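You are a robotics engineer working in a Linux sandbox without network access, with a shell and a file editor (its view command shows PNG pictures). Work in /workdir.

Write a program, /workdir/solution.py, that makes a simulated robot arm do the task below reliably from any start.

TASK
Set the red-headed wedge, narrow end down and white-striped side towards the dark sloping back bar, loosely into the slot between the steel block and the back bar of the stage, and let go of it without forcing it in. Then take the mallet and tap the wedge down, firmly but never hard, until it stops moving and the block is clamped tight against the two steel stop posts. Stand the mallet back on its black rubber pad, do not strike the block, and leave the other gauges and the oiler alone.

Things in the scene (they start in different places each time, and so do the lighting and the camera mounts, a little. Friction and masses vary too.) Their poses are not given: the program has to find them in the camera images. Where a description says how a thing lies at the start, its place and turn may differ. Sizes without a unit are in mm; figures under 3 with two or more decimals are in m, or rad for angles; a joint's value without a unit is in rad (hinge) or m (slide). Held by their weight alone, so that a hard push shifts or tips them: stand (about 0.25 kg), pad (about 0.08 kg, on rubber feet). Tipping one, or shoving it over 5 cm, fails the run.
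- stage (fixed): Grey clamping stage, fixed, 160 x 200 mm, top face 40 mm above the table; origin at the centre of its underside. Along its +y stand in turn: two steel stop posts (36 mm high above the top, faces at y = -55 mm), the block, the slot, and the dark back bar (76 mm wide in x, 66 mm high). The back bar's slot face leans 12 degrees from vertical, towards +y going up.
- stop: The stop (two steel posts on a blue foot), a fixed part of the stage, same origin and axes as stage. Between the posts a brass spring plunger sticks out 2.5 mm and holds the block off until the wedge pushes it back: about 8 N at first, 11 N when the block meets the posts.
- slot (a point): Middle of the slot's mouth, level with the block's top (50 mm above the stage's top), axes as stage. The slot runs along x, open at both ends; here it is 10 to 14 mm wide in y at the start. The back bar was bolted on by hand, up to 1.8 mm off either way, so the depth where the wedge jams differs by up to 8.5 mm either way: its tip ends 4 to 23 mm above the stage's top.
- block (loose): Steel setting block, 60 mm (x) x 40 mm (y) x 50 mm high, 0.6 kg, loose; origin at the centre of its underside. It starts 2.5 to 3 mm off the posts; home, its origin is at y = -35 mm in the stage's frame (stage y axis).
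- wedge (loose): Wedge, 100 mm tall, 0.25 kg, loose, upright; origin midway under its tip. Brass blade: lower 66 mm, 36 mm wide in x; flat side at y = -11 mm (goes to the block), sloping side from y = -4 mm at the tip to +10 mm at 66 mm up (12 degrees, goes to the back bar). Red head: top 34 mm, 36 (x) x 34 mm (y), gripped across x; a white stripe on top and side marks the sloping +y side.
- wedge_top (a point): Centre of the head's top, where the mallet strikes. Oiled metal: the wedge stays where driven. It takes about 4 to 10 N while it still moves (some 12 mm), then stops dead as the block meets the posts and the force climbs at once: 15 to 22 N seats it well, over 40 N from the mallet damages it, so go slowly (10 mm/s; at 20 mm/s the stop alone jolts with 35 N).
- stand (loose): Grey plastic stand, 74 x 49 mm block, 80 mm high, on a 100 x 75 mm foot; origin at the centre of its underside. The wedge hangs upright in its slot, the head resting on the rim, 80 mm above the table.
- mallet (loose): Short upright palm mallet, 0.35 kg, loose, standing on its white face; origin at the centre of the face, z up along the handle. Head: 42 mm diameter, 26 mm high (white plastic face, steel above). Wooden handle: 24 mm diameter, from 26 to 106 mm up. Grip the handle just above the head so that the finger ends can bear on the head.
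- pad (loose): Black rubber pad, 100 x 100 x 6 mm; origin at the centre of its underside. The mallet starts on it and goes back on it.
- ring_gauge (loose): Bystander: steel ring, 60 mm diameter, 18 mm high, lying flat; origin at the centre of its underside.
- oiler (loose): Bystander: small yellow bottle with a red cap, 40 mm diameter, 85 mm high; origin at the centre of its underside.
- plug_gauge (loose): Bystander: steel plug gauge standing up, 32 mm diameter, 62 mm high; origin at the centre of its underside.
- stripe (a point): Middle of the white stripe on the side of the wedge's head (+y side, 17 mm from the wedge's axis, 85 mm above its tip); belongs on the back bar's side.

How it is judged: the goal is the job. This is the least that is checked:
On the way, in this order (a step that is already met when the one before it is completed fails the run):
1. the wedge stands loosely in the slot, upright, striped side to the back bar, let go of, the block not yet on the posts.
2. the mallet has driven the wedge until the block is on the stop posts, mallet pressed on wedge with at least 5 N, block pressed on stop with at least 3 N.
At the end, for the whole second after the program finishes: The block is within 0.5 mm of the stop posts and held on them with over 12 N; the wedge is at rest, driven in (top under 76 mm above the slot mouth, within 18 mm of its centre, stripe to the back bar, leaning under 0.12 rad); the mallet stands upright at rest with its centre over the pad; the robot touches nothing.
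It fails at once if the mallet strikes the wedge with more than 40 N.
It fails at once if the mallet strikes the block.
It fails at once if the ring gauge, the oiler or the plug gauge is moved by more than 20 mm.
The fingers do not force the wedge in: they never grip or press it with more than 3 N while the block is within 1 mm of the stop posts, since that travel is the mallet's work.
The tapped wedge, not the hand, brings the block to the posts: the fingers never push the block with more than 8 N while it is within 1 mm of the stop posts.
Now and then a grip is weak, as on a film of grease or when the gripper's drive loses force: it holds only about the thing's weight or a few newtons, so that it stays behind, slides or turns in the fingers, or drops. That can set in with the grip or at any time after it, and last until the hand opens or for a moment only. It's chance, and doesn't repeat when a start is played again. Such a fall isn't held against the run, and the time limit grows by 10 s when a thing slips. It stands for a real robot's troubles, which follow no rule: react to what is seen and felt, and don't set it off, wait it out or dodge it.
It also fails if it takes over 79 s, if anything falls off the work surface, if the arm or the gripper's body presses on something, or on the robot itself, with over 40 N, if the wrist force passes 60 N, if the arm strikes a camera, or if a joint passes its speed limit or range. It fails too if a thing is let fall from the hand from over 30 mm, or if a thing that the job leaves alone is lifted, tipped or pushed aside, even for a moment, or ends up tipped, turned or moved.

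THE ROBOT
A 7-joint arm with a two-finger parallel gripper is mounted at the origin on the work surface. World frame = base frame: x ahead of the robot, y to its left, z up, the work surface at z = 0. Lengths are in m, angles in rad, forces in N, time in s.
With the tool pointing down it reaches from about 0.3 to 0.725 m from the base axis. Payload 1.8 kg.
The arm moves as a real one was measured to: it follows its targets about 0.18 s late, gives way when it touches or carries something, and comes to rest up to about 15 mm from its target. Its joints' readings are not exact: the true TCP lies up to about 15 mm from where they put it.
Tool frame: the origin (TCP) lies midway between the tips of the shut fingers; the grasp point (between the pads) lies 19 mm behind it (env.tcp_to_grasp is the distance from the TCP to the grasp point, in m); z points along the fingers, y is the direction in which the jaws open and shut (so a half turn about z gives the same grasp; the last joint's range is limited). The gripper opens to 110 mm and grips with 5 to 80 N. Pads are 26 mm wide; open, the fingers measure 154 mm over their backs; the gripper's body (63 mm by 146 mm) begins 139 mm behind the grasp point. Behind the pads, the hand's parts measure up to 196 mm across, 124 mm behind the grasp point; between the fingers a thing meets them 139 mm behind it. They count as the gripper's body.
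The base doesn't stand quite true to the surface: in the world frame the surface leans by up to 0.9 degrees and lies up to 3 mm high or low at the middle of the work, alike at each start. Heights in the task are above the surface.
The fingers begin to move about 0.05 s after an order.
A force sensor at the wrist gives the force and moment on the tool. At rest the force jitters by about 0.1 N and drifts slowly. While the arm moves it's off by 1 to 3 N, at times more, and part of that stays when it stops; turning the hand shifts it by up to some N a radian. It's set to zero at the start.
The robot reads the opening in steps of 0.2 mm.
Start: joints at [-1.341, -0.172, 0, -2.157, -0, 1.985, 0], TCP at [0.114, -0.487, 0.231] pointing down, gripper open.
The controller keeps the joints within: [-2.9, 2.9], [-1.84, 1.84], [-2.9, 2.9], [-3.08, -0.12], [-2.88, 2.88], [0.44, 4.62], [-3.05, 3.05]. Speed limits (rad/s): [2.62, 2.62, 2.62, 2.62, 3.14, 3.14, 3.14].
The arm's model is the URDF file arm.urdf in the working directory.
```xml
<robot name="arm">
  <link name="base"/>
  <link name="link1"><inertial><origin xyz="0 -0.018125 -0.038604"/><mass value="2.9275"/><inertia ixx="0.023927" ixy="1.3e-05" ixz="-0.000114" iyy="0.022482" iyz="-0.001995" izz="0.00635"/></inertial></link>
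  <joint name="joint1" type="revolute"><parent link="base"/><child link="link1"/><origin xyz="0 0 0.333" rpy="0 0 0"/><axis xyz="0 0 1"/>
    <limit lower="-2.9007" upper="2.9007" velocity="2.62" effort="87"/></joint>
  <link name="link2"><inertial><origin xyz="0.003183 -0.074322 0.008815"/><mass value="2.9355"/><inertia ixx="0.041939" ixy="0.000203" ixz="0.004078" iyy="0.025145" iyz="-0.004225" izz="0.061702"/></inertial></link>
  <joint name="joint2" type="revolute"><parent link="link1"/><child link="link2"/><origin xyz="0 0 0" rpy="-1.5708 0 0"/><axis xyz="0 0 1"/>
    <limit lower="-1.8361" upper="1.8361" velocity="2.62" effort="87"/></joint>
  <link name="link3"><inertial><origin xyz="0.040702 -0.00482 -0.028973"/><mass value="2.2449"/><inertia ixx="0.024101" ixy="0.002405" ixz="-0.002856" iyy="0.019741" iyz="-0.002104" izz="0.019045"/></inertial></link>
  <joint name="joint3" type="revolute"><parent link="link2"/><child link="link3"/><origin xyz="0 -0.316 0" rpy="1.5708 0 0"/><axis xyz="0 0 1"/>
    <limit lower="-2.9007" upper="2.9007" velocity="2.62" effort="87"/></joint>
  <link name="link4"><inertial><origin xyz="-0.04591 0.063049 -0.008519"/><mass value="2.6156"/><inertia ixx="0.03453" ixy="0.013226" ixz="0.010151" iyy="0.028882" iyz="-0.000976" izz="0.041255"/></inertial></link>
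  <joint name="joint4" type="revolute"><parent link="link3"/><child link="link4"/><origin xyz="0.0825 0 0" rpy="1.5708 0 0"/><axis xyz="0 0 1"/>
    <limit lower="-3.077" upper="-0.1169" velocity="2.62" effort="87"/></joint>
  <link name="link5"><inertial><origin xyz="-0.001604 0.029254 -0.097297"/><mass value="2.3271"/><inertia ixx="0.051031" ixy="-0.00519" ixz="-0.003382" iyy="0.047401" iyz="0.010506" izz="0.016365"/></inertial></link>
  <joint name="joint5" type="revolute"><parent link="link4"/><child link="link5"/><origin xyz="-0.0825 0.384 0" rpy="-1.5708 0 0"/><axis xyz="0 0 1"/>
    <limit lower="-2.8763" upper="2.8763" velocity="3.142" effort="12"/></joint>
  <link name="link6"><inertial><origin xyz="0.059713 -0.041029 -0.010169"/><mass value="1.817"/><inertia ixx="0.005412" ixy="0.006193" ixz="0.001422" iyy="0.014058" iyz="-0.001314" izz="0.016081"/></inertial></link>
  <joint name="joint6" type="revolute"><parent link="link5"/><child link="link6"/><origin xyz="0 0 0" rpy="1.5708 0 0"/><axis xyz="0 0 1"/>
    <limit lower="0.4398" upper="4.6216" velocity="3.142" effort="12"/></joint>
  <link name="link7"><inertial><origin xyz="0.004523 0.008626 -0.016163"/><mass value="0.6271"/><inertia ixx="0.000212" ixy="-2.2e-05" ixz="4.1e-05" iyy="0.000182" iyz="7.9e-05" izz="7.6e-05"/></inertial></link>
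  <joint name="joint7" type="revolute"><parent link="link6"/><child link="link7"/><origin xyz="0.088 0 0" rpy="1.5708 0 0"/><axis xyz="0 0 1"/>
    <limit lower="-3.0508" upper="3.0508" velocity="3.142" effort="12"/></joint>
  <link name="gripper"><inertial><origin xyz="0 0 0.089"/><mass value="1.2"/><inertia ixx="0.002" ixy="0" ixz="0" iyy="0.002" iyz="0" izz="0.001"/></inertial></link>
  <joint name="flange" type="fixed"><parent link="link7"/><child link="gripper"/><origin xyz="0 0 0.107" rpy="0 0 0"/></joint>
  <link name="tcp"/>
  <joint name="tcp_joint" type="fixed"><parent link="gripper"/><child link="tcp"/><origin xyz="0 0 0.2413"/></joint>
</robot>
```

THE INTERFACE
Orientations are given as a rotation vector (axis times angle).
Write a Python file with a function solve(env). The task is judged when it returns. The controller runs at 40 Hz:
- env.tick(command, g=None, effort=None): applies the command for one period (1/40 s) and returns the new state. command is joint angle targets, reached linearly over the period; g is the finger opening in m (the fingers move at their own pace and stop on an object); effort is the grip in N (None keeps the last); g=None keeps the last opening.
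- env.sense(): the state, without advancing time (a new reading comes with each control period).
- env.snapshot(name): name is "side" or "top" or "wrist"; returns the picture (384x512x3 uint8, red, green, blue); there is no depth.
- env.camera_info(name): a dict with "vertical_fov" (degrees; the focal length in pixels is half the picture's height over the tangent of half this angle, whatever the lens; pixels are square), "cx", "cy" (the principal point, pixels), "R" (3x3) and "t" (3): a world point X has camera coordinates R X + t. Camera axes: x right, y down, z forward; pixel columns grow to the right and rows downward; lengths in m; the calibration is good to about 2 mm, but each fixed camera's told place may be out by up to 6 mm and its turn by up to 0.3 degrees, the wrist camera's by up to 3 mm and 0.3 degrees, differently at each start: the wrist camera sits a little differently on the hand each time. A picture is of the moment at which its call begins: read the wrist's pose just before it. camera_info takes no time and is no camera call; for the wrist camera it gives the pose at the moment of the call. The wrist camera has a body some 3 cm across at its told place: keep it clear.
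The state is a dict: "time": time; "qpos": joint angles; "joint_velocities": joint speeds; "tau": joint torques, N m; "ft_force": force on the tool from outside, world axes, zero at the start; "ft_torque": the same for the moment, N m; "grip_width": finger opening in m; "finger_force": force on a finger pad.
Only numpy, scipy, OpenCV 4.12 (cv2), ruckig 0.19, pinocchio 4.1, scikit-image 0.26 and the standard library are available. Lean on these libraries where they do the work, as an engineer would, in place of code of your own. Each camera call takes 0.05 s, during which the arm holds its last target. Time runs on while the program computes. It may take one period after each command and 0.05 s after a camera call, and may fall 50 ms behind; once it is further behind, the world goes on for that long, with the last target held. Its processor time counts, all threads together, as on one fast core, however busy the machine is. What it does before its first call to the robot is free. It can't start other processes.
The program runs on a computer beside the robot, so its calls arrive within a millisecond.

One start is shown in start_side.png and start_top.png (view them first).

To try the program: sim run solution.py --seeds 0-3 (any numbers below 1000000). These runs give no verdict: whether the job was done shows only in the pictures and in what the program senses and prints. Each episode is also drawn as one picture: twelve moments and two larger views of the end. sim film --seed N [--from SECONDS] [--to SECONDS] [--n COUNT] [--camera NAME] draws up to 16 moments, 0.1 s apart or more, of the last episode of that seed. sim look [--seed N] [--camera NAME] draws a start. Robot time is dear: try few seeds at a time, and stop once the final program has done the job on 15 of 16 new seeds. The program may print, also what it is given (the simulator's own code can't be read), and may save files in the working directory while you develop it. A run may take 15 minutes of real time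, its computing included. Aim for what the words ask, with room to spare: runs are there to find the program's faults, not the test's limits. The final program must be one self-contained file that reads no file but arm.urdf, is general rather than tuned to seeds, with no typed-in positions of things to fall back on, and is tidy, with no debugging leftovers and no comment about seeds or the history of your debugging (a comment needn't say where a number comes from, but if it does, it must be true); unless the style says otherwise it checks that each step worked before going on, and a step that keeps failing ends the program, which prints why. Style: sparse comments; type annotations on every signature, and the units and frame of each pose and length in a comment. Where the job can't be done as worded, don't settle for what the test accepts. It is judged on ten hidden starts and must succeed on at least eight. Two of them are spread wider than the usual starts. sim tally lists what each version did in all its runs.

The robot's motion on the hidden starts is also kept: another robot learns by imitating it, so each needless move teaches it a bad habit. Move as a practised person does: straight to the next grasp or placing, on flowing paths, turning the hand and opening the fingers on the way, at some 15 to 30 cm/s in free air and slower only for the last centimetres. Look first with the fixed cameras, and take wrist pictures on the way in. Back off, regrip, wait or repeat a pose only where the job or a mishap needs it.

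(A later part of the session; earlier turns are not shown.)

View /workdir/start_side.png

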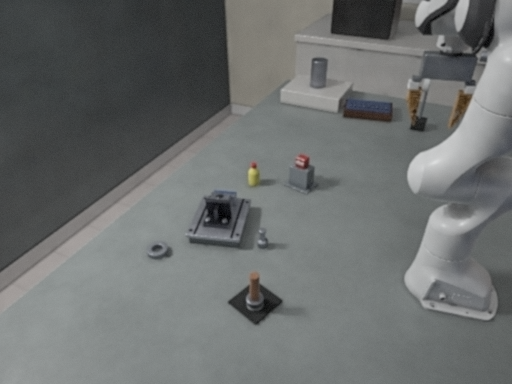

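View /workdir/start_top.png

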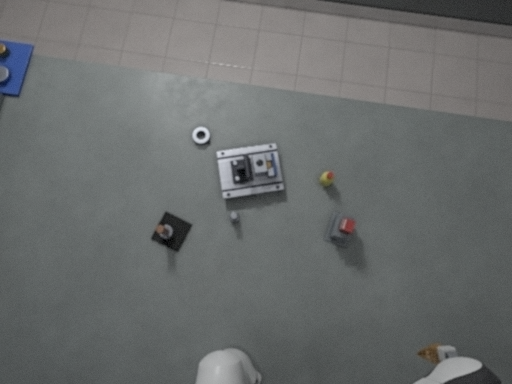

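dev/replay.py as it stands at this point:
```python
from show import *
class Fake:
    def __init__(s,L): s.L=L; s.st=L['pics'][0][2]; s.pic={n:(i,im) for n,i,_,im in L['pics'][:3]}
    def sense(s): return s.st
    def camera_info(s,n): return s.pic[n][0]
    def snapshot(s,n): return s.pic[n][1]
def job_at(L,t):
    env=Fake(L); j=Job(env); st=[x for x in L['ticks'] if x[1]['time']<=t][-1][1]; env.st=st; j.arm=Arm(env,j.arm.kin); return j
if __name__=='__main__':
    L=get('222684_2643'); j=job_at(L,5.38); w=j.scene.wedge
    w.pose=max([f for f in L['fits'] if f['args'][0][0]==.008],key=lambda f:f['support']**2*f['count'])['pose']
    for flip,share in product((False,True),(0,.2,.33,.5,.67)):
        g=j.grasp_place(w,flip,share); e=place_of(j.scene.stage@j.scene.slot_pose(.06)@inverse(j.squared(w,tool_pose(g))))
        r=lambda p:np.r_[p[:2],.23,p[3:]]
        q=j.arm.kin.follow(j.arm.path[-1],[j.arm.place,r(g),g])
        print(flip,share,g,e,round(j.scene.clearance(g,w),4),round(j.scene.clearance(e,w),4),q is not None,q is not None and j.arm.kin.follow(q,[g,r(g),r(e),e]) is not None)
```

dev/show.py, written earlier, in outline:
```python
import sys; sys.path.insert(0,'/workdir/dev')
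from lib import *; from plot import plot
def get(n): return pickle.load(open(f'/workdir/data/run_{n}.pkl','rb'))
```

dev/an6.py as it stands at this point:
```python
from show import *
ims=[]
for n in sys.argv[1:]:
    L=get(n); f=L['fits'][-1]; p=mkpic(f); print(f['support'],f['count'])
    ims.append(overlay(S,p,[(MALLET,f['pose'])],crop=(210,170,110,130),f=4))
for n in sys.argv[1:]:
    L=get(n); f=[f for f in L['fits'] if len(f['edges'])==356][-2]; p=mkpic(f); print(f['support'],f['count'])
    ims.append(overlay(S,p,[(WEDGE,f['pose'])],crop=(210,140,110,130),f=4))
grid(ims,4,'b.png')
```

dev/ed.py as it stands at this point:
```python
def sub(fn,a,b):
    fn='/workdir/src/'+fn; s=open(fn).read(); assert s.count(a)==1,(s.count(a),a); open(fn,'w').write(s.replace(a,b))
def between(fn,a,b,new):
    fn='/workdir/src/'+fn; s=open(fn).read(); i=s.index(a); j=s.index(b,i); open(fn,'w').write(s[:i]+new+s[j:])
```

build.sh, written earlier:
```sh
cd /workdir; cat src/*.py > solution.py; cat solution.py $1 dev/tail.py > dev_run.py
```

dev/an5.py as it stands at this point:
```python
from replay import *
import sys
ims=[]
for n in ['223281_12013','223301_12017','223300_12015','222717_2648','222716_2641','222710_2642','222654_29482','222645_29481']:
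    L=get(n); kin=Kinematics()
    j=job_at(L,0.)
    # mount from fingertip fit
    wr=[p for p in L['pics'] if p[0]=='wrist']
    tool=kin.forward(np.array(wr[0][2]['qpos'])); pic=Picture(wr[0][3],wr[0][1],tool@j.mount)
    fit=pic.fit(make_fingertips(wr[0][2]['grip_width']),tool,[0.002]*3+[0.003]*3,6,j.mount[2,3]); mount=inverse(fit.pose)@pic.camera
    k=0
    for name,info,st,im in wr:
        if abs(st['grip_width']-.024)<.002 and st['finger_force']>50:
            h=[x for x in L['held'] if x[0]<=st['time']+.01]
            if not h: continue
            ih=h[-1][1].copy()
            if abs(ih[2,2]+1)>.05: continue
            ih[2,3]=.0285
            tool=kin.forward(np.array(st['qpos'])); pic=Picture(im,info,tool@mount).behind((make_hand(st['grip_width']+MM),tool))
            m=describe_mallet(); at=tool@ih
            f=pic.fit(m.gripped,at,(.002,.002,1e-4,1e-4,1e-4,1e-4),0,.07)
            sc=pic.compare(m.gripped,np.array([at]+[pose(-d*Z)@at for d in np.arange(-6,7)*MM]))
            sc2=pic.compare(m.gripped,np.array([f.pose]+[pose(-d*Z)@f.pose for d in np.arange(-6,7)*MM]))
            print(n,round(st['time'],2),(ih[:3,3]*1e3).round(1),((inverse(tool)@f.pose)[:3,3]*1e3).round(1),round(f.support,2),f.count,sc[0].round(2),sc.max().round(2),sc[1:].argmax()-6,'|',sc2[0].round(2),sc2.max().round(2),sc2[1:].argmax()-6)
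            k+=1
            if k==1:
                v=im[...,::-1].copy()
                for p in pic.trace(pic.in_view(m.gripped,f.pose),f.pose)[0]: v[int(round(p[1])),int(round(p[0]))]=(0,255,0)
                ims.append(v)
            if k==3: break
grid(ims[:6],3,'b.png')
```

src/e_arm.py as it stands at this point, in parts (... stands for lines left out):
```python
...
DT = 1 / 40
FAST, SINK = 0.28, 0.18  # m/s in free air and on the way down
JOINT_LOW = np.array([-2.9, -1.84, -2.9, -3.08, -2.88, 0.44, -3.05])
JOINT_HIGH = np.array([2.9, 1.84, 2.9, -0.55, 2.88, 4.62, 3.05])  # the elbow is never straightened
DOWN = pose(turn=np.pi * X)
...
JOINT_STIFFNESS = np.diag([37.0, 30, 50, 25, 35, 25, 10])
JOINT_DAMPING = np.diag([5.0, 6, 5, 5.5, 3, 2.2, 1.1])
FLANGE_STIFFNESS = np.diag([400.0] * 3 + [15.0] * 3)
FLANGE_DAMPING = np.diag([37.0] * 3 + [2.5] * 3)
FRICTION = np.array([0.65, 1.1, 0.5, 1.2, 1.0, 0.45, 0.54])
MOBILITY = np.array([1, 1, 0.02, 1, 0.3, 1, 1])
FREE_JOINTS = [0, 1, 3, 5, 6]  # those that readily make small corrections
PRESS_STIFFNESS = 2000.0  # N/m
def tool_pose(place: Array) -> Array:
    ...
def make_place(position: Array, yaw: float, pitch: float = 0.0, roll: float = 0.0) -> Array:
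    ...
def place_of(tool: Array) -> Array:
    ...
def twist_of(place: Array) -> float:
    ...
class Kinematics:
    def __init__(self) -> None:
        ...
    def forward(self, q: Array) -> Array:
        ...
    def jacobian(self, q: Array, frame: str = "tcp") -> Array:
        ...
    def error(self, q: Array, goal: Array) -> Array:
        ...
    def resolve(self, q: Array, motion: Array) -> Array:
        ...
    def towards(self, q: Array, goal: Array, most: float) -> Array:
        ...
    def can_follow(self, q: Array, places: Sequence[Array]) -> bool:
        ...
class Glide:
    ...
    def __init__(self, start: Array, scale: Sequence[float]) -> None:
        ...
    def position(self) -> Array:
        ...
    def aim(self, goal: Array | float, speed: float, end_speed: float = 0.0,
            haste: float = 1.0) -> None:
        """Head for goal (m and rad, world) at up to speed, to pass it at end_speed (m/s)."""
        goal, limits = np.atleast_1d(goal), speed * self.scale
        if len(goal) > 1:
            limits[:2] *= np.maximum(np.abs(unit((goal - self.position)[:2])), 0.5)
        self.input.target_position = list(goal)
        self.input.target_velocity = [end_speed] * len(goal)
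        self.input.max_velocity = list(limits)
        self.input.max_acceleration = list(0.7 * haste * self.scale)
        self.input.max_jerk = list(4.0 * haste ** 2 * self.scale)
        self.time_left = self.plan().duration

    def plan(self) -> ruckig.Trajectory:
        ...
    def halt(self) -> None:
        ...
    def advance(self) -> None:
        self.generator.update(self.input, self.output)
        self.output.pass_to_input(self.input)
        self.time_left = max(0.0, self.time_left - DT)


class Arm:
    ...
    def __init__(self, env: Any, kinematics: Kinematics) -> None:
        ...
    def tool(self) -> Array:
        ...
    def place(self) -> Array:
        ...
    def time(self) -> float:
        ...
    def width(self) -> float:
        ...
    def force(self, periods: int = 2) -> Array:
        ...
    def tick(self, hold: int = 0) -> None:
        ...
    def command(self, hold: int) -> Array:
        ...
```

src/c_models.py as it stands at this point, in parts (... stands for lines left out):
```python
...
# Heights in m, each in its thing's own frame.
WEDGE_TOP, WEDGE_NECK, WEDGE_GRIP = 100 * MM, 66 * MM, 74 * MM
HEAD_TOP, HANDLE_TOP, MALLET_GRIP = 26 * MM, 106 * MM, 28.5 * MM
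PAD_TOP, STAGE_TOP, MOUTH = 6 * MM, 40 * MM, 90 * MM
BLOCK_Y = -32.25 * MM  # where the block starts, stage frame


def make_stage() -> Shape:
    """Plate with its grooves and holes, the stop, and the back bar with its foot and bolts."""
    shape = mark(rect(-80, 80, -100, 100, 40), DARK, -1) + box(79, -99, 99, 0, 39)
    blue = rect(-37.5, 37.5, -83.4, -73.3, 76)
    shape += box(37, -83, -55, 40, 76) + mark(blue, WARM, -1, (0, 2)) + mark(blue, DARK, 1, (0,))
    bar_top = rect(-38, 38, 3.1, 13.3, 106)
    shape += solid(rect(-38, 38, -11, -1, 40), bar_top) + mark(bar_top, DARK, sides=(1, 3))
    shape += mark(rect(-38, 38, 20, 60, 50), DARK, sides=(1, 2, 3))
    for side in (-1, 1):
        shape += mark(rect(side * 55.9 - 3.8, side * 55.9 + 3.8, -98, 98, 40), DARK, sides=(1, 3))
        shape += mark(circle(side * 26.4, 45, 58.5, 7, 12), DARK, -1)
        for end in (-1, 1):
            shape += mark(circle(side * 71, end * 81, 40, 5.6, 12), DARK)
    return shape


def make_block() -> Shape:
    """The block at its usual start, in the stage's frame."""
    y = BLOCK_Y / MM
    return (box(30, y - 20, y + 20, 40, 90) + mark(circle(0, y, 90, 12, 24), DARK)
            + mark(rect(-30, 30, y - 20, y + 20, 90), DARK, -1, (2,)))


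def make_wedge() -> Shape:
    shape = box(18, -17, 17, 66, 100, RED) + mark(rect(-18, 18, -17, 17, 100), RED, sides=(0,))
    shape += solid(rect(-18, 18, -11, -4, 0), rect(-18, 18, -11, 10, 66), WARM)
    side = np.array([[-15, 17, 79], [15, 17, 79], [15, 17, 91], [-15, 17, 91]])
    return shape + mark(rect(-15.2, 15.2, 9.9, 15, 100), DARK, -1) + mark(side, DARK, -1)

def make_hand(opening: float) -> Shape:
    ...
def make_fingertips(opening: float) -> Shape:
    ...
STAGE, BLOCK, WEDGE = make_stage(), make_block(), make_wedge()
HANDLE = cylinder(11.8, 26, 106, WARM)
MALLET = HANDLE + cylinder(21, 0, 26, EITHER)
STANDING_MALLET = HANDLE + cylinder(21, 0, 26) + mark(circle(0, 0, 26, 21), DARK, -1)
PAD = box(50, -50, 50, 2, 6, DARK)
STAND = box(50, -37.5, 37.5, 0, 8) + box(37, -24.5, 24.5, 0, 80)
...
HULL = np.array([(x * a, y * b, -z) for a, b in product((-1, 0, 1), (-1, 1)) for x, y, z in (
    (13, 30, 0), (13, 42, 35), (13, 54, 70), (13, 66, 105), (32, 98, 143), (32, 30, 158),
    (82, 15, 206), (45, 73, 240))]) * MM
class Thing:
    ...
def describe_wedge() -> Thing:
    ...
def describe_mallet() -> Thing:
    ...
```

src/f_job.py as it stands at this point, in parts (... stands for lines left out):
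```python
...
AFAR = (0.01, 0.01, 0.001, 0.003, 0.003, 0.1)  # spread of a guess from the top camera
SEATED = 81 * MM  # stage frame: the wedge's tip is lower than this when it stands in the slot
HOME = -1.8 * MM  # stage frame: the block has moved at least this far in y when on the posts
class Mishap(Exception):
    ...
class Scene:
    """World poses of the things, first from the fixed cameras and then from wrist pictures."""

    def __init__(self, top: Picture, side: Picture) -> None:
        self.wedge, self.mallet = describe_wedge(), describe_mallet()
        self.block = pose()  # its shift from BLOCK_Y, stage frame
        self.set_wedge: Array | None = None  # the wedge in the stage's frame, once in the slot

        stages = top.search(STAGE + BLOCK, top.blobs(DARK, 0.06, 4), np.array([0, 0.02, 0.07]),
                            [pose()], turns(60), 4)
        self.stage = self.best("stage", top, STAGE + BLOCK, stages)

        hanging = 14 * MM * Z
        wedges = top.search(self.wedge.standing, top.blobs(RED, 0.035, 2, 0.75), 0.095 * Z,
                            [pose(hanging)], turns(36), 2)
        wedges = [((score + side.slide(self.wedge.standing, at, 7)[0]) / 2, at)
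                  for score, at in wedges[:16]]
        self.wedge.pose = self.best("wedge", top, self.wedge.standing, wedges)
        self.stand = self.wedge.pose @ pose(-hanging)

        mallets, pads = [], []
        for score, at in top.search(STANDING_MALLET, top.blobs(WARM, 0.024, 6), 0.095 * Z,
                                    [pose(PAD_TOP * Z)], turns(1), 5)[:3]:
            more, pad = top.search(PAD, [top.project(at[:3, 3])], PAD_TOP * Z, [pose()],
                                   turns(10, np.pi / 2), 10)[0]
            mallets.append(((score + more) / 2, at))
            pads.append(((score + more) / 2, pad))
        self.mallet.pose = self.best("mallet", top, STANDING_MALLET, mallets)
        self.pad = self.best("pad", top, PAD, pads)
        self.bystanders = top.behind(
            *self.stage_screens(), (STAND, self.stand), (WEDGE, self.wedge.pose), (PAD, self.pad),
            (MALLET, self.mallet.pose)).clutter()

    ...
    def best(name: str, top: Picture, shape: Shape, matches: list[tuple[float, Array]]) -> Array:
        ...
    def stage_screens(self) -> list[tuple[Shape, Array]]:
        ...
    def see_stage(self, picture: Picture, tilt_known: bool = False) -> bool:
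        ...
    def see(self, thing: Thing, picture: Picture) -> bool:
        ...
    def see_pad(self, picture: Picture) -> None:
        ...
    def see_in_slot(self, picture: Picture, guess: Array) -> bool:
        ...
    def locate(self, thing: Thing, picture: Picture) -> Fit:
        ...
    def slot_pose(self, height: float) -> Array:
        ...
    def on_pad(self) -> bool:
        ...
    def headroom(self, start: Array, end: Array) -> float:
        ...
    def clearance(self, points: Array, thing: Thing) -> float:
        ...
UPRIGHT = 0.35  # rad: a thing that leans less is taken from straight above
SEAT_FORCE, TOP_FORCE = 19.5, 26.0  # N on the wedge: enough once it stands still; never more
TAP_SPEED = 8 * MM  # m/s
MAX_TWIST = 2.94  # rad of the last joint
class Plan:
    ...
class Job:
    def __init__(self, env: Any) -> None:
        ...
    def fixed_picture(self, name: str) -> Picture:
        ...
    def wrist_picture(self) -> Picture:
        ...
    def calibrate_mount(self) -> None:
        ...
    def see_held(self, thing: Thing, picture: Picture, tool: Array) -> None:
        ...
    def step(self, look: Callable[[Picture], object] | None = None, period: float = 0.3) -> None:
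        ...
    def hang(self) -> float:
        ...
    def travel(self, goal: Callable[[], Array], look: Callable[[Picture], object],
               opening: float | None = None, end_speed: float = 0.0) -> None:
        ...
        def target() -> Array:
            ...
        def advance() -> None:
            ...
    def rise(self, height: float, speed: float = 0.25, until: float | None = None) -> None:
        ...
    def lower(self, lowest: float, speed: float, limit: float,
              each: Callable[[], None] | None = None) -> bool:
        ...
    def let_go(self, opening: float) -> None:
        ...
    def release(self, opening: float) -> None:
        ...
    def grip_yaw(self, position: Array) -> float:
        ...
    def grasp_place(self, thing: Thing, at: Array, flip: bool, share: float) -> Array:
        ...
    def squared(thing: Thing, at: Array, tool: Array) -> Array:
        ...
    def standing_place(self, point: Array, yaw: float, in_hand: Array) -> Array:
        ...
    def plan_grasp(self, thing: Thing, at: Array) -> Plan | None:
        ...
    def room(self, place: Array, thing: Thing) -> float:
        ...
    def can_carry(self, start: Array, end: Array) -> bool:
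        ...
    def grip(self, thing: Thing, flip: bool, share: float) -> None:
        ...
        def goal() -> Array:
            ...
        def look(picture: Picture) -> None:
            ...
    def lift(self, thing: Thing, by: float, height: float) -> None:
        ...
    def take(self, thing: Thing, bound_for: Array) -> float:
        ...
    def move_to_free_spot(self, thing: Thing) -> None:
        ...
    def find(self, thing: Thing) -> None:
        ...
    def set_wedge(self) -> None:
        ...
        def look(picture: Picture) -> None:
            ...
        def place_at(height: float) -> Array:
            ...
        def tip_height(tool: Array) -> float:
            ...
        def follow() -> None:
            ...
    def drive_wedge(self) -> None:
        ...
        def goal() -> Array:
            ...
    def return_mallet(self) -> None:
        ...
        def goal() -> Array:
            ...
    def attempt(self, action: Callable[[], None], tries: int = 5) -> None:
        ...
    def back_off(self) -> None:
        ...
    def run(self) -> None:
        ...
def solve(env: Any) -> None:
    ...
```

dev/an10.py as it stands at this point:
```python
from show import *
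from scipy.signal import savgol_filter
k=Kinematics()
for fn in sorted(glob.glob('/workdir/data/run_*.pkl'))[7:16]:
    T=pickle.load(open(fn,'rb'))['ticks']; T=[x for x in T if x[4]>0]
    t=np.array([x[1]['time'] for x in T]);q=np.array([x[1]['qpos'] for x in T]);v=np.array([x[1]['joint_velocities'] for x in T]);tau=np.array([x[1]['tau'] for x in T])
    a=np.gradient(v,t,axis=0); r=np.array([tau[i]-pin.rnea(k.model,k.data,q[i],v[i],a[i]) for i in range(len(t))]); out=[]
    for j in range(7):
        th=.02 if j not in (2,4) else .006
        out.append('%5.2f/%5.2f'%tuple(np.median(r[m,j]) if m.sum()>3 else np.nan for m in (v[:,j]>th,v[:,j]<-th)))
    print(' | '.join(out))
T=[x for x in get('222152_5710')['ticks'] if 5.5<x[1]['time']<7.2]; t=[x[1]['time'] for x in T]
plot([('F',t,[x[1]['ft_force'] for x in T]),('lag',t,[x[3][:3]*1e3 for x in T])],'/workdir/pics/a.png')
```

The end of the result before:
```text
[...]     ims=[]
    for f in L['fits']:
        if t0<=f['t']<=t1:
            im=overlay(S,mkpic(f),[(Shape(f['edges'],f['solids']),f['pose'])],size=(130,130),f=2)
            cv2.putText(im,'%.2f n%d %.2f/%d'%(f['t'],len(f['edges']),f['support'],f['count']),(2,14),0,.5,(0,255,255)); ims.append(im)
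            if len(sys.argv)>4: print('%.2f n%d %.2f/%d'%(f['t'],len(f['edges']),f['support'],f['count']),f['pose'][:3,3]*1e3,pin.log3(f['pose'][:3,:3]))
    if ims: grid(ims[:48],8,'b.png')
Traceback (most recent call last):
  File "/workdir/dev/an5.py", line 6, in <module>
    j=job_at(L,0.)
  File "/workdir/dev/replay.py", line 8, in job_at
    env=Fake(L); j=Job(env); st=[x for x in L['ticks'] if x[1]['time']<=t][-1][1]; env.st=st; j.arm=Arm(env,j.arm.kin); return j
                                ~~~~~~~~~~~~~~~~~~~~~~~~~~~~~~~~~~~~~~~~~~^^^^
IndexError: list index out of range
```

```bash
cd /workdir/dev && sed -i 's/j=job_at(L,0.)/j=job_at(L,0.5)/' an5.py && python an5.py
```

```text
Traceback (most recent call last):
  File "/workdir/dev/an5.py", line 31, in <module>
    grid(ims[:6],3,'b.png')
    ~~~~^^^^^^^^^^^^^^^^^^^
  File "/workdir/dev/lib.py", line 25, in grid
    cv2.imwrite('/workdir/pics/'+fn,np.vstack([np.hstack(ims[i:i+cols]) for i in range(0,len(ims),cols)]))
                                    ~~~~~~~~~^^^^^^^^^^^^^^^^^^^^^^^^^^^^^^^^^^^^^^^^^^^^^^^^^^^^^^^^^^^^
ValueError: need at least one array to concatenate
```

```bash
cd /workdir/dev && python - <<'E'
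from replay import *
L=get('223281_12013')
for n,i,st,im in L['pics']: print(n,round(st['time'],2),st['grip_width'],round(st['finger_force'],1),end=' | ')
E
```

```text
top 0.0 0.11052600000000001 0.0 | side 0.05 0.11052600000000001 0.0 | wrist 0.47 0.11052600000000001 0.0 | wrist 3.49 0.075864 0.0 | wrist 3.82 0.063002 0.0 | wrist 4.14 0.063002 0.0 | wrist 5.49 0.034008000000000004 40.0 | wrist 6.02 0.034008000000000004 40.0 | wrist 6.47 0.034008000000000004 40.0 | wrist 6.79 0.034008000000000004 40.0 | wrist 7.12 0.034008000000000004 40.0 | wrist 7.57 0.034008000000000004 40.0 | wrist 9.02 0.069978 0.0 | wrist 9.77 0.060822 0.0 | wrist 10.09 0.042074 0.0 | wrist 10.42 0.042074 0.0 | wrist 11.87 0.019620000000000002 60.4 | wrist 12.04 0.019620000000000002 60.4 | wrist 12.22 0.019620000000000002 60.4 | wrist 12.39 0.022236000000000002 6.9 | wrist 12.57 0.019620000000000002 60.0 | wrist 12.77 0.019620000000000002 60.0 | wrist 12.94 0.019620000000000002 60.0 | wrist 13.47 0.019620000000000002 60.0 | wrist 16.67 0.019620000000000002 10.0 | wrist 16.92 0.019620000000000002 10.0 | wrist 17.09 0.019620000000000002 10.0 | wrist 17.27 0.019620000000000002 10.0 | wrist 17.44 0.019620000000000002 10.0 | wrist 17.62 0.019620000000000002 60.0 | wrist 18.99 0.019620000000000002 60.0 | wrist 19.17 0.019620000000000002 60.0 | wrist 19.34 0.019620000000000002 60.0 | wrist 19.52 0.019620000000000002 60.0 | wrist 19.84 0.019620000000000002 60.0 | wrist 20.17 0.019620000000000002 60.0 | wrist 20.49 0.019620000000000002 60.0 | wrist 21.02 0.019620000000000002 60.0 | wrist 22.22 0.05995 0.0 |
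```

```bash
cd /workdir/dev && sed -i 's/grip_width'"'"'\]-.024)<.002/grip_width'"'"']-.021)<.004/; s/print(n,round/print(n,round(st["grip_width"]*1e3,1),round/' an5.py && python an5.py
```

```text
223281_12013 19.6 11.87 [ 0.8  0.  28.5] [-0.9  0.1 28.5] 1.0 10 0.44 0.72 -3 | 0.74 0.74 0
223281_12013 19.6 12.04 [ 0.8 -0.  28.5] [-0.9 -0.1 28.5] 1.0 10 0.45 0.73 -3 | 0.75 0.75 0
223281_12013 19.6 12.22 [ 0.8 -0.  28.5] [-0.9 -0.1 28.5] 0.9 9 0.46 0.73 -3 | 0.75 0.75 0
223301_12017 21.1 11.26 [ 0.1 -0.  28.5] [-0.8  0.3 28.5] 0.73 8 0.36 0.42 -2 | 0.46 0.46 0
223301_12017 21.1 11.78 [ 0.1 -0.  28.5] [-0.7  0.3 28.5] 0.55 6 0.37 0.43 -2 | 0.46 0.46 0
223301_12017 21.1 12.13 [ 0.1 -0.  28.5] [-1.   0.1 28.5] 0.55 6 0.31 0.41 -2 | 0.42 0.42 0
223300_12015 19.6 30.46 [ 1.   0.  28.5] [ 1.2  0.2 28.5] 0.7 7 0.68 0.68 0 | 0.68 0.68 0
223300_12015 19.6 30.98 [ 1.   0.  28.5] [ 1.1  0.2 28.5] 0.9 9 0.69 0.69 0 | 0.68 0.68 0
223300_12015 19.6 31.51 [ 1.   0.  28.5] [ 0.8  0.1 28.5] 0.9 9 0.7 0.7 0 | 0.7 0.7 0
222717_2648 19.6 21.26 [ 0.8  0.  28.5] [-0.2  0.2 28.5] 0.9 9 0.52 0.62 -2 | 0.62 0.62 0
222717_2648 19.6 21.78 [ 0.8  0.  28.5] [-0.5  0.  28.5] 0.9 9 0.5 0.64 -2 | 0.66 0.66 0
222717_2648 19.6 22.31 [ 0.8 -0.  28.5] [-0.2 -0.3 28.5] 0.9 9 0.49 0.6 -2 | 0.62 0.62 0
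222716_2641 21.1 11.45 [ 0.3  0.  28.5] [ 0.7 -0.1 28.5] 0.67 8 0.5 0.52 1 | 0.51 0.51 0
222716_2641 21.1 11.97 [ 0.3  0.  28.5] [ 0.8 -0.2 28.5] 0.75 9 0.54 0.55 1 | 0.55 0.55 0
222716_2641 21.1 25.07 [ 0.3  0.  28.5] [ 0.9  0.  28.5] 0.67 8 0.48 0.53 1 | 0.52 0.52 0
222710_2642 19.8 16.73 [ 0.3  0.  28.5] [ 0.9  0.  28.5] 0.9 9 0.56 0.59 1 | 0.59 0.59 0
222710_2642 19.8 17.25 [ 0.3  0.  28.5] [ 0.9  0.3 28.5] 0.6 6 0.58 0.61 1 | 0.61 0.61 0
222710_2642 19.8 17.57 [ 0.3  0.  28.5] [ 0.9  0.3 28.5] 0.8 8 0.57 0.59 1 | 0.6 0.6 0
222654_29482 21.1 12.59 [ 1.3  0.  28.5] [ 2.4  0.1 28.5] 0.75 9 0.44 0.53 2 | 0.52 0.52 0
222654_29482 21.1 13.12 [ 1.3  0.  28.5] [ 2.4  0.3 28.5] 0.58 7 0.44 0.52 2 | 0.55 0.55 0
222654_29482 21.1 13.64 [ 1.3  0.  28.5] [ 2.4  0.2 28.5] 0.83 10 0.49 0.57 2 | 0.56 0.56 0
222645_29481 21.1 10.42 [ 0.9  0.  28.5] [ 1.2 -0.  28.5] 0.75 9 0.57 0.57 1 | 0.57 0.57 0
222645_29481 21.1 10.94 [ 0.9  0.  28.5] [ 1.2 -0.1 28.5] 0.58 7 0.59 0.59 0 | 0.59 0.59 0
222645_29481 21.1 11.29 [ 0.9  0.  28.5] [ 1.2  0.  28.5] 0.67 8 0.61 0.61 0 | 0.62 0.62 0
```

```bash
cd /workdir && cat dev/out_1.txt && python dev/show.py 223300_12015 35.5 43 v
```

View /workdir/pics/a.png

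```text
seed 1: ran (43.48 s, 2.28 s of it while the program computed)
  peaks (forces smoothed over 0.04 s; joint_speed as a share of its limit): {'wrist_N': 17.12, 'joint_speed': 0.62}
  printed:
    INJECT 4.275
    4.8 s: the wedge slipped out of the fingers; trying again
    in slot 5.17 False 0.14 [ 0.   -0.85 62.  ] [-2.5534 -1.8054 53.084 ] [-0.0003  0.0073 -0.0014] block [0.8482 0.7992]
    lower 11.34 True went 6.5 base 0.1 in hand [ 1.2057  0.0736 73.9204] [-0.0148 -0.0002 -0.9999]
    lower 15.72 True went 12.9 base -2.2 in hand [-74.7514  -0.1317 -15.6086] [ 0.996  -0.0015  0.0895]
    in slot 16.87 False 0.77 [ 0.8492 -0.0509 62.    ] [-3.9483  0.0339  4.8594] [ 0.0035 -0.0069  0.0124] block [0.8482 0.7992]
    lower 20.43 False went 10.0 base -0.8 in hand [-74.7514  -0.1317 -15.6086] [ 0.996  -0.0015  0.0895]
    lower 26.18 True went 27.7 base -1.9 in hand [-48.9988  -0.0284  58.1143] [ 0.5958  0.0003 -0.8031]
    in slot 26.58 True 0.66 [ 0.9204 -0.2816 68.3777] [ 0.9043  1.2822 67.6614] [-0.0003  0.0023 -0.0018] block [1.3416 0.6036]
    lower 33.71 True went 4.7 base -3.1 in hand [ 1.0089  0.     29.0924] [ 0.0008  0.     -1.    ]
    driven 36.5083 19.60339499265513 0.013838146493885872 [ 0.0008 -0.0021  0.    ] [0.0009 0.0013 0.0556]
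    lower 41.11 True went 14.8 base -3.3 in hand [ 1.0089  0.     29.0924] [ 0.0008  0.     -1.    ]
    Done: the block is clamped and the mallet is back on its pad.
    weak [(4.4, 0), (11.74, 41), (36.83, 61)]
    log 223300_12015
seed 1 drawn, picture: /workdir/pics/film_32_1.png
1 run
36.51 n392 0.95/220 [663.9033 -46.3259  -1.7644] [ 0.0011 -0.0015  0.3103]
36.51 n44 0.89/39 [665.3587 -48.1112  -1.764 ] [ 0.0011 -0.0015  0.3107]
38.41 n196 0.00/0 [497.041  355.4631   0.1055] [0.     0.     1.3788]
38.73 n196 0.87/61 [499.323  354.6801   2.8985] [0.0006 0.0029 1.3742]
39.06 n196 0.83/57 [498.6439 355.25     2.9899] [0.0007 0.0032 1.3736]
39.38 n196 0.85/55 [497.546  355.4986   1.256 ] [0.0002 0.0009 1.3756]
39.71 n196 0.86/54 [497.1026 355.5861   1.2792] [ 0.     -0.0001  1.3778]
42.13 n972 0.74/82 [498.4691 354.7778   6.3506] [-0.0006 -0.0021  0.3121]
42.13 n196 0.88/80 [497.8439 355.4034   1.1739] [-0.0002  0.0015  1.3798]
```

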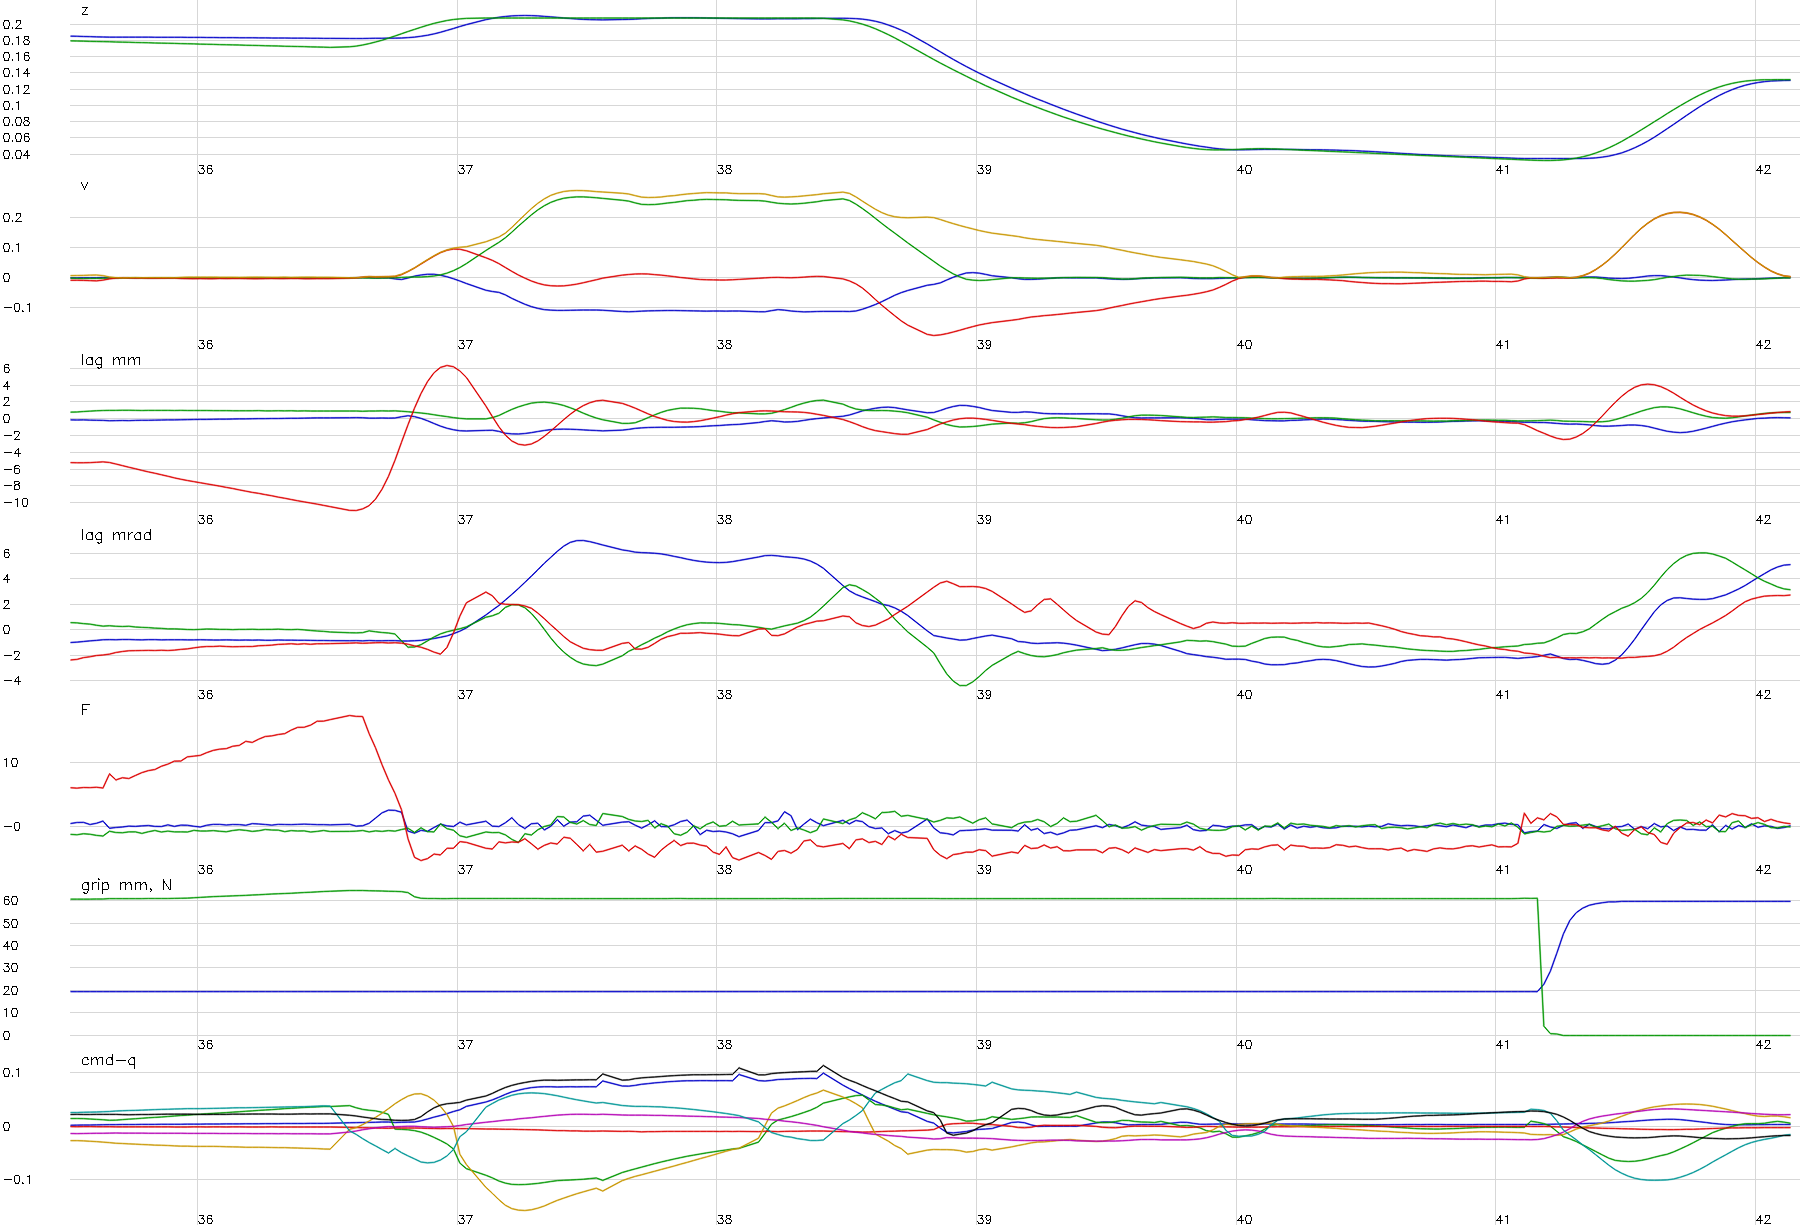

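```bash
cd /workdir/dev && python - <<'E'
from replay import *
L=get('223300_12015')
T=[x for x in L['ticks'] if 38.2<x[1]['time']<40.4]
for a,b in zip(T,T[1:]): print(round(b[1]['time'],3),round(b[2][2]*1e3,1),round((b[2][2]-a[2][2])*40,3),end=' | ')
print([round(p[2]['time'],2) for p in L['pics'] if p[2]['time']>38])
E
```

```text
38.233 208.0 0.0 | 38.258 208.0 0.0 | 38.283 208.0 0.0 | 38.308 208.0 0.0 | 38.333 208.0 0.0 | 38.358 208.0 -0.0 | 38.383 207.9 -0.003 | 38.408 207.7 -0.008 | 38.483 205.7 -0.079 | 38.508 204.4 -0.053 | 38.533 202.7 -0.07 | 38.558 200.5 -0.088 | 38.583 197.9 -0.105 | 38.608 194.8 -0.122 | 38.633 191.4 -0.138 | 38.658 187.6 -0.151 | 38.683 183.5 -0.162 | 38.708 179.3 -0.17 | 38.733 174.9 -0.176 | 38.808 161.4 -0.537 | 38.833 157.1 -0.175 | 38.858 152.8 -0.172 | 38.883 148.6 -0.169 | 38.908 144.4 -0.165 | 38.933 140.4 -0.162 | 38.958 136.4 -0.159 | 38.983 132.5 -0.156 | 39.008 128.7 -0.153 | 39.033 125.0 -0.149 | 39.058 121.3 -0.146 | 39.133 110.8 -0.419 | 39.158 107.5 -0.133 | 39.183 104.2 -0.13 | 39.208 101.1 -0.127 | 39.233 98.0 -0.124 | 39.258 94.9 -0.121 | 39.283 92.0 -0.117 | 39.308 89.2 -0.114 | 39.333 86.4 -0.111 | 39.358 83.7 -0.108 | 39.383 81.1 -0.105 | 39.458 73.7 -0.294 | 39.483 71.4 -0.092 | 39.508 69.2 -0.089 | 39.533 67.1 -0.085 | 39.558 65.0 -0.082 | 39.583 63.0 -0.079 | 39.608 61.1 -0.076 | 39.633 59.3 -0.073 | 39.658 57.6 -0.069 | 39.683 55.9 -0.066 | 39.708 54.4 -0.063 | 39.783 50.1 -0.17 | 39.808 48.9 -0.05 | 39.833 47.8 -0.044 | 39.858 46.9 -0.036 | 39.883 46.3 -0.025 | 39.908 45.9 -0.013 | 39.933 45.9 -0.003 | 39.958 46.0 0.005 | 39.983 46.3 0.011 | 40.008 46.6 0.013 | 40.033 46.9 0.014 | 40.058 47.2 0.012 | 40.083 47.4 0.007 | 40.108 47.4 -0.0 | 40.133 47.2 -0.007 | 40.158 46.9 -0.012 | 40.183 46.6 -0.014 | 40.208 46.2 -0.014 | 40.233 45.9 -0.014 | 40.258 45.5 -0.014 | 40.283 45.2 -0.014 | 40.308 44.8 -0.014 | 40.333 44.5 -0.014 | 40.358 44.1 -0.014 | 40.383 43.8 -0.014 | [38.08, 38.41, 38.73, 39.06, 39.38, 39.71, 42.13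]
```

```bash
cd /workdir/dev && cat > an6.py <<'E'
from show import *
rng=np.random.default_rng(0); bad=0
for trial in range(3000):
    g=Glide([0.208],(1,)); goal=0.04+rng.random()*.12; end=-rng.choice([.008,.014,.02,0])
    g.aim(goal,SINK,end); k0=rng.integers(1,20); k=0; zs=[]; vs=[]
    while g.time_left>0:
        g.advance(); k+=1; zs.append(g.position[0]); vs.append(g.input.current_velocity[0])
        if k%13==k0%13 and g.time_left>.35:
            goal+=rng.normal()*.001*rng.integers(0,2); g.aim(goal,SINK,end)
    if abs(zs[-1]-goal)>.001 or max(vs)>1e-3:
        bad+=1
        if bad<4: print(trial,goal,end,zs[-1],np.round(vs,3))
print(bad)
E
python an6.py
```

```text
1 0.15047775023645585 -0.02 0.1503486232336682 [-0.001 -0.005 -0.011 -0.02  -0.031 -0.045 -0.061 -0.079 -0.096 -0.111 -0.123 -0.133 -0.14  -0.145 -0.147 -0.147 -0.145 -0.139 -0.132 -0.122 -0.109 -0.094 -0.077 -0.059
 -0.042 -0.028 -0.016 -0.007  0.     0.004  0.006  0.006  0.003 -0.003 -0.011 -0.016 -0.019 -0.02 ]
3 0.14164260224325526 -0.02 0.13824307618249593 [-0.001 -0.005 -0.011 -0.02  -0.031 -0.045 -0.061 -0.079 -0.096 -0.113 -0.127 -0.139 -0.148 -0.155 -0.159 -0.16  -0.16  -0.156 -0.151 -0.142 -0.131 -0.118 -0.102 -0.085
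 -0.068 -0.054 -0.042 -0.033 -0.026 -0.022 -0.02  -0.02  -0.02  -0.02  -0.02  -0.02  -0.02  -0.02 ]
11 0.13936545402120187 -0.014 0.1391385139873757 [-0.001 -0.005 -0.011 -0.02  -0.031 -0.045 -0.061 -0.079 -0.096 -0.113 -0.128 -0.141 -0.151 -0.158 -0.163 -0.165 -0.165 -0.163 -0.158 -0.15  -0.14  -0.127 -0.112 -0.095
 -0.078 -0.06  -0.044 -0.03  -0.018 -0.009 -0.002  0.002  0.003  0.002 -0.001 -0.007 -0.012 -0.014 -0.014]
333
```

```bash
cd /workdir/dev && cat > an6.py <<'E'
from show import *
rng=np.random.default_rng(0); bad=0
for k0 in range(8,20):
  for d in (0,.001,-.001):
    g=Glide([0.208],(1,)); goal=0.0403; end=-.014
    g.aim(goal,SINK,end); k=0; zs=[]; vs=[]
    while g.time_left>0:
        g.advance(); k+=1; zs.append(g.position[0]); vs.append(g.input.current_velocity[0])
        if k==k0: g.aim(goal+d,SINK,end); st=(g.input.current_velocity,g.input.current_acceleration,g.time_left)
    print(k0,d,k,round(zs[-1],4),round(vs[-1],3),st)
E
python an6.py; python -c "import ruckig;print(ruckig.__file__, [x for x in dir(ruckig.OutputParameter) if x[0]!='_'])"
```

```text
8 0 54 0.0401 -0.014 ([-0.07874999999999999], [-0.7], 1.1377817460317459)
8 0.001 54 0.0411 -0.014 ([-0.07874999999999999], [-0.7], 1.1322261904761903)
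8 -0.001 54 0.0392 -0.014 ([-0.07874999999999999], [-0.7], 1.1433373015873014)
9 0 54 0.0401 -0.014 ([-0.09624999999999997], [-0.7], 1.1127817460317457)
9 0.001 54 0.0411 -0.014 ([-0.09624999999999997], [-0.7], 1.1072261904761904)
9 -0.001 54 0.0392 -0.014 ([-0.09624999999999997], [-0.7], 1.1183373015873015)
10 0 54 0.0401 -0.014 ([-0.11374999999999998], [-0.7], 1.0877817460317458)
10 0.001 54 0.0411 -0.014 ([-0.11374999999999998], [-0.7], 1.0822261904761903)
10 -0.001 54 0.0392 -0.014 ([-0.11374999999999998], [-0.7], 1.0933373015873016)
11 0 54 0.0401 -0.014 ([-0.13061224489795917], [-0.6285714285714286], 1.062781746031746)
11 0.001 54 0.0411 -0.014 ([-0.13061224489795917], [-0.6285714285714286], 1.0572261904761904)
11 -0.001 54 0.0392 -0.014 ([-0.13061224489795917], [-0.6285714285714286], 1.0683373015873017)
12 0 54 0.0401 -0.014 ([-0.1450765306122449], [-0.5285714285714285], 1.0377817460317458)
12 0.001 54 0.0411 -0.014 ([-0.1450765306122449], [-0.5285714285714285], 1.0322261904761902)
12 -0.001 54 0.0392 -0.014 ([-0.1450765306122449], [-0.5285714285714285], 1.0433373015873015)
13 0 54 0.0401 -0.014 ([-0.1570408163265306], [-0.4285714285714284], 1.0127817460317459)
13 0.001 54 0.0411 -0.014 ([-0.1570408163265306], [-0.4285714285714284], 1.00722619047619)
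13 -0.001 54 0.0392 -0.014 ([-0.1570408163265306], [-0.4285714285714284], 1.0183373015873014)
14 0 54 0.0401 -0.014 ([-0.16650510204081634], [-0.3285714285714283], 0.9877817460317457)
14 0.001 54 0.0411 -0.014 ([-0.16650510204081634], [-0.3285714285714283], 0.9822261904761902)
14 -0.001 54 0.0392 -0.014 ([-0.16650510204081634], [-0.3285714285714283], 0.9933373015873015)
15 0 54 0.0401 -0.014 ([-0.17346938775510204], [-0.2285714285714282], 0.9627817460317458)
15 0.001 54 0.0411 -0.014 ([-0.17346938775510204], [-0.2285714285714282], 0.9572261904761903)
15 -0.001 54 0.0392 -0.014 ([-0.17346938775510204], [-0.2285714285714282], 0.9683373015873014)
16 0 71 0.0342 -0.014 ([-0.17793367346938777], [-0.12857142857142811], 1.3600515463917522)
16 0.001 70 0.0413 -0.014 ([-0.17793367346938777], [-0.12857142857142811], 1.3497422680412368)
16 -0.001 71 0.0392 -0.014 ([-0.17793367346938777], [-0.12857142857142811], 1.3703608247422676)
17 0 54 0.0401 -0.014 ([-0.17989795918367346], [-0.028571428571428026], 0.9127817460317458)
17 0.001 54 0.0411 -0.014 ([-0.17989795918367346], [-0.028571428571428026], 0.9072261904761902)
17 -0.001 54 0.0392 -0.014 ([-0.17989795918367346], [-0.028571428571428026], 0.9183373015873013)
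18 0 54 0.0401 -0.014 ([-0.18], [0.0], 0.8877817460317456)
18 0.001 54 0.0411 -0.014 ([-0.18], [0.0], 0.8822261904761901)
18 -0.001 54 0.0392 -0.014 ([-0.18], [0.0], 0.8933373015873014)
19 0 54 0.0401 -0.014 ([-0.18], [0.0], 0.8627817460317457)
19 0.001 54 0.0411 -0.014 ([-0.18], [0.0], 0.8572261904761902)
19 -0.001 54 0.0392 -0.014 ([-0.18], [0.0], 0.8683373015873013)
Traceback (most recent call last):
  File "<string>", line 1, in <module>
    import ruckig;print(ruckig.__file__, [x for x in dir(ruckig.OutputParameter) if x[0]!='_'])
    ^^^^^^^^^^^^^
ImportError: libstdc++.so.6: cannot open shared object file: No such file or directory
```

```bash
cd /workdir/dev && python - <<'E'
from ed import *
sub('e_arm.py','''        goal, limits = np.atleast_1d(goal), speed * self.scale
        if len(goal) > 1:
            limits[:2] *= np.maximum(np.abs(unit((goal - self.position)[:2])), 0.5)
''','''        goal, limits = np.atleast_1d(goal), speed * self.scale
        jerk, gain = 4.0 * haste ** 2 * self.scale, np.array(self.input.current_acceleration)
        if len(goal) > 1:
            limits[:2] *= np.maximum(np.abs(unit((goal - self.position)[:2])), 0.5)
        # Ruckig plans badly from a motion that is just about to reach its speed limit exactly.
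        peak = np.abs(self.input.current_velocity + gain * np.abs(gain) / (2 * jerk))
        limits[np.isclose(peak, limits)] *= 1.001
''')
sub('e_arm.py','list(4.0 * haste ** 2 * self.scale)','list(jerk)')
sub('e_arm.py','self.time_left = max(0.0, self.time_left - DT)','self.time_left = max(0.0, self.output.trajectory.duration - self.output.time)')

# stage model
between('c_models.py','def make_stage()','def make_block','''def make_stage() -> Shape:
    """Plate with its grooves and holes, the stop, and those edges of the bar that run along y."""
    shape = mark(rect(-80, 80, -100, 100, 40), DARK, -1) + box(79, -99, 99, 0, 39)
    blue = rect(-37.5, 37.5, -83.4, -73.3, 76)
    shape += box(37, -83, -55, 40, 76) + mark(blue, WARM, -1, (0, 2)) + mark(blue, DARK, 1, (0,))
    bar_top = rect(-38, 38, 3.1, 13.3, 106)
    shape += solid(rect(-38, 38, -11, -1, 40), bar_top) + mark(bar_top, DARK, sides=(1, 3))
    shape += mark(rect(-38, 38, 20, 60, 50), DARK, sides=(1, 3))
    for side in (-1, 1):
        shape += mark(rect(side * 55.9 - 3.8, side * 55.9 + 3.8, -98, 98, 40), DARK, sides=(1, 3))
        for end in (-1, 1):
            shape += mark(circle(side * 71, end * 81, 40, 5.6, 12), DARK)
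    return shape


def make_bar_foot() -> Shape:
    """End and bolts of the back bar's foot, stage frame; they shift in y with the bar."""
    shape = mark(rect(-38, 38, 20, 60, 50), DARK, sides=(2,))
    for side in (-1, 1):
        shape += mark(circle(side * 26.4, 45, 58.5, 7, 12), DARK, -1)
    return shape


''')
sub('f_job.py','''        stages = top.search(STAGE + BLOCK, top.blobs(DARK, 0.06, 4), np.array([0, 0.02, 0.07]),
                            [pose()], turns(60), 4)
        self.stage = self.best("stage", top, STAGE + BLOCK, stages)
''','''        whole = STAGE + make_bar_foot() + BLOCK
        stages = top.search(whole, top.blobs(DARK, 0.06, 4), np.array([0, 0.02, 0.07]), [pose()],
                            turns(60), 4)
        self.stage = self.best("stage", top, whole, stages)
''')
E
cd .. && sh dev/build.sh && cd dev && python an6.py | awk '{print $1,$2,$3,$4}' | grep -E '^1[5-7]'
cat > an7.py <<'E'
from show import *
for fn in sorted(glob.glob('/workdir/data/run_*.pkl'))[9:]:
    L=pickle.load(open(fn,'rb')); out=[]
    fs=L['fits']
    for f,g in zip(fs,fs[1:]):
        if 380<len(f['edges'])<400 and f['t']>1 and f['support']>.5 and len(g['edges'])==44:
            p=mkpic(f); r=p.fit(STAGE+Shape(solids=BLOCK.solids),f['guess'],*f['args'])
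            b=p.behind((STAGE,r.pose)).fit(BLOCK,g['guess'],*g['args'])
            out.append('%.1f/%.1f(%.2f,%d)'%((inverse(f['pose'])@g['pose'])[1,3]*1e3,(inverse(r.pose)@b.pose)[1,3]*1e3,r.support,r.count))
    print(fn[-16:-4],' '.join(out[:3]+out[-4:]))
E
python an7.py
```

```text
15 0 54 0.0401
15 0.001 54 0.041
15 -0.001 54 0.0392
16 0 54 0.0401
16 0.001 54 0.041
16 -0.001 54 0.0392
17 0 54 0.0401
17 0.001 54 0.041
17 -0.001 54 0.0392
222111_25744 
222112_25743 
222112_25746 
222121_25748 
_222124_1662 
_222140_1772 
_222149_1926 
_222152_5710 
_222158_4707 
222175_13943 
222178_11332 
222181_15023 
222645_29481 0.0/-0.0(0.86,130) 0.9/0.9(0.90,202) 1.0/1.0(0.94,218) 0.4/0.3(0.96,261) -0.2/-0.3(0.90,291) 0.2/0.1(0.96,261) -2.4/-2.4(0.95,219)
222654_29482 1.9/1.9(0.81,182) 0.6/0.6(0.95,219) 0.8/0.8(0.94,220) 0.3/0.3(0.93,249) 0.1/0.1(0.65,193) 0.1/0.1(0.91,225) -2.1/-2.1(0.99,225)
_222684_2643 0.5/0.5(0.90,250) 0.5/0.5(0.90,250)
_222710_2642 0.6/0.6(0.96,215) 0.4/0.4(0.97,221) 0.5/0.5(0.95,218) 0.0/0.0(0.93,252) -0.9/-0.9(0.95,317) 0.1/-0.0(0.97,271) -2.6/-2.6(0.98,222)
_222716_2641 -0.0/-0.0(0.83,136) 0.7/0.7(0.92,214) 0.9/0.9(0.95,216) 0.4/0.4(0.94,256) 0.0/-0.1(0.95,324) 0.1/0.1(0.94,251) -2.2/-2.2(0.94,215)
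_222717_2648 0.8/0.7(0.96,327) 0.9/0.9(0.92,306) 1.0/0.5(0.97,269) 0.2/0.2(0.92,122) 0.2/0.2(0.93,184) 0.3/0.3(0.95,225) -2.2/-2.2(0.97,223)
223280_12018 0.0/-0.1(0.67,144) 0.8/0.8(0.94,301) 0.8/0.9(0.81,212) 0.3/-0.5(0.84,158) 0.3/-1.2(0.84,147) 0.3/-0.9(0.85,154) 0.3/-1.2(0.86,154)
223281_12013 -0.2/-0.2(0.90,294) 0.7/0.6(0.96,273) 0.6/0.6(0.93,214) 0.4/0.4(0.98,259) 1.1/1.1(0.93,173) 1.0/1.0(0.95,210) -2.3/-2.3(0.91,213)
223300_12015 0.8/0.8(0.94,261) 0.6/0.5(0.92,295) 0.4/0.4(0.90,176) 0.6/0.5(0.94,107) -0.1/-0.3(0.86,295) 0.3/0.3(0.95,298) -2.1/-2.1(0.95,220)
223301_12017 0.0/-0.0(0.89,187) 0.7/0.7(0.93,208) 0.7/0.7(0.97,224) 0.3/0.3(0.97,249) -0.7/-0.8(0.89,305) -0.0/-0.1(0.89,268) -2.3/-2.3(0.92,212)
```

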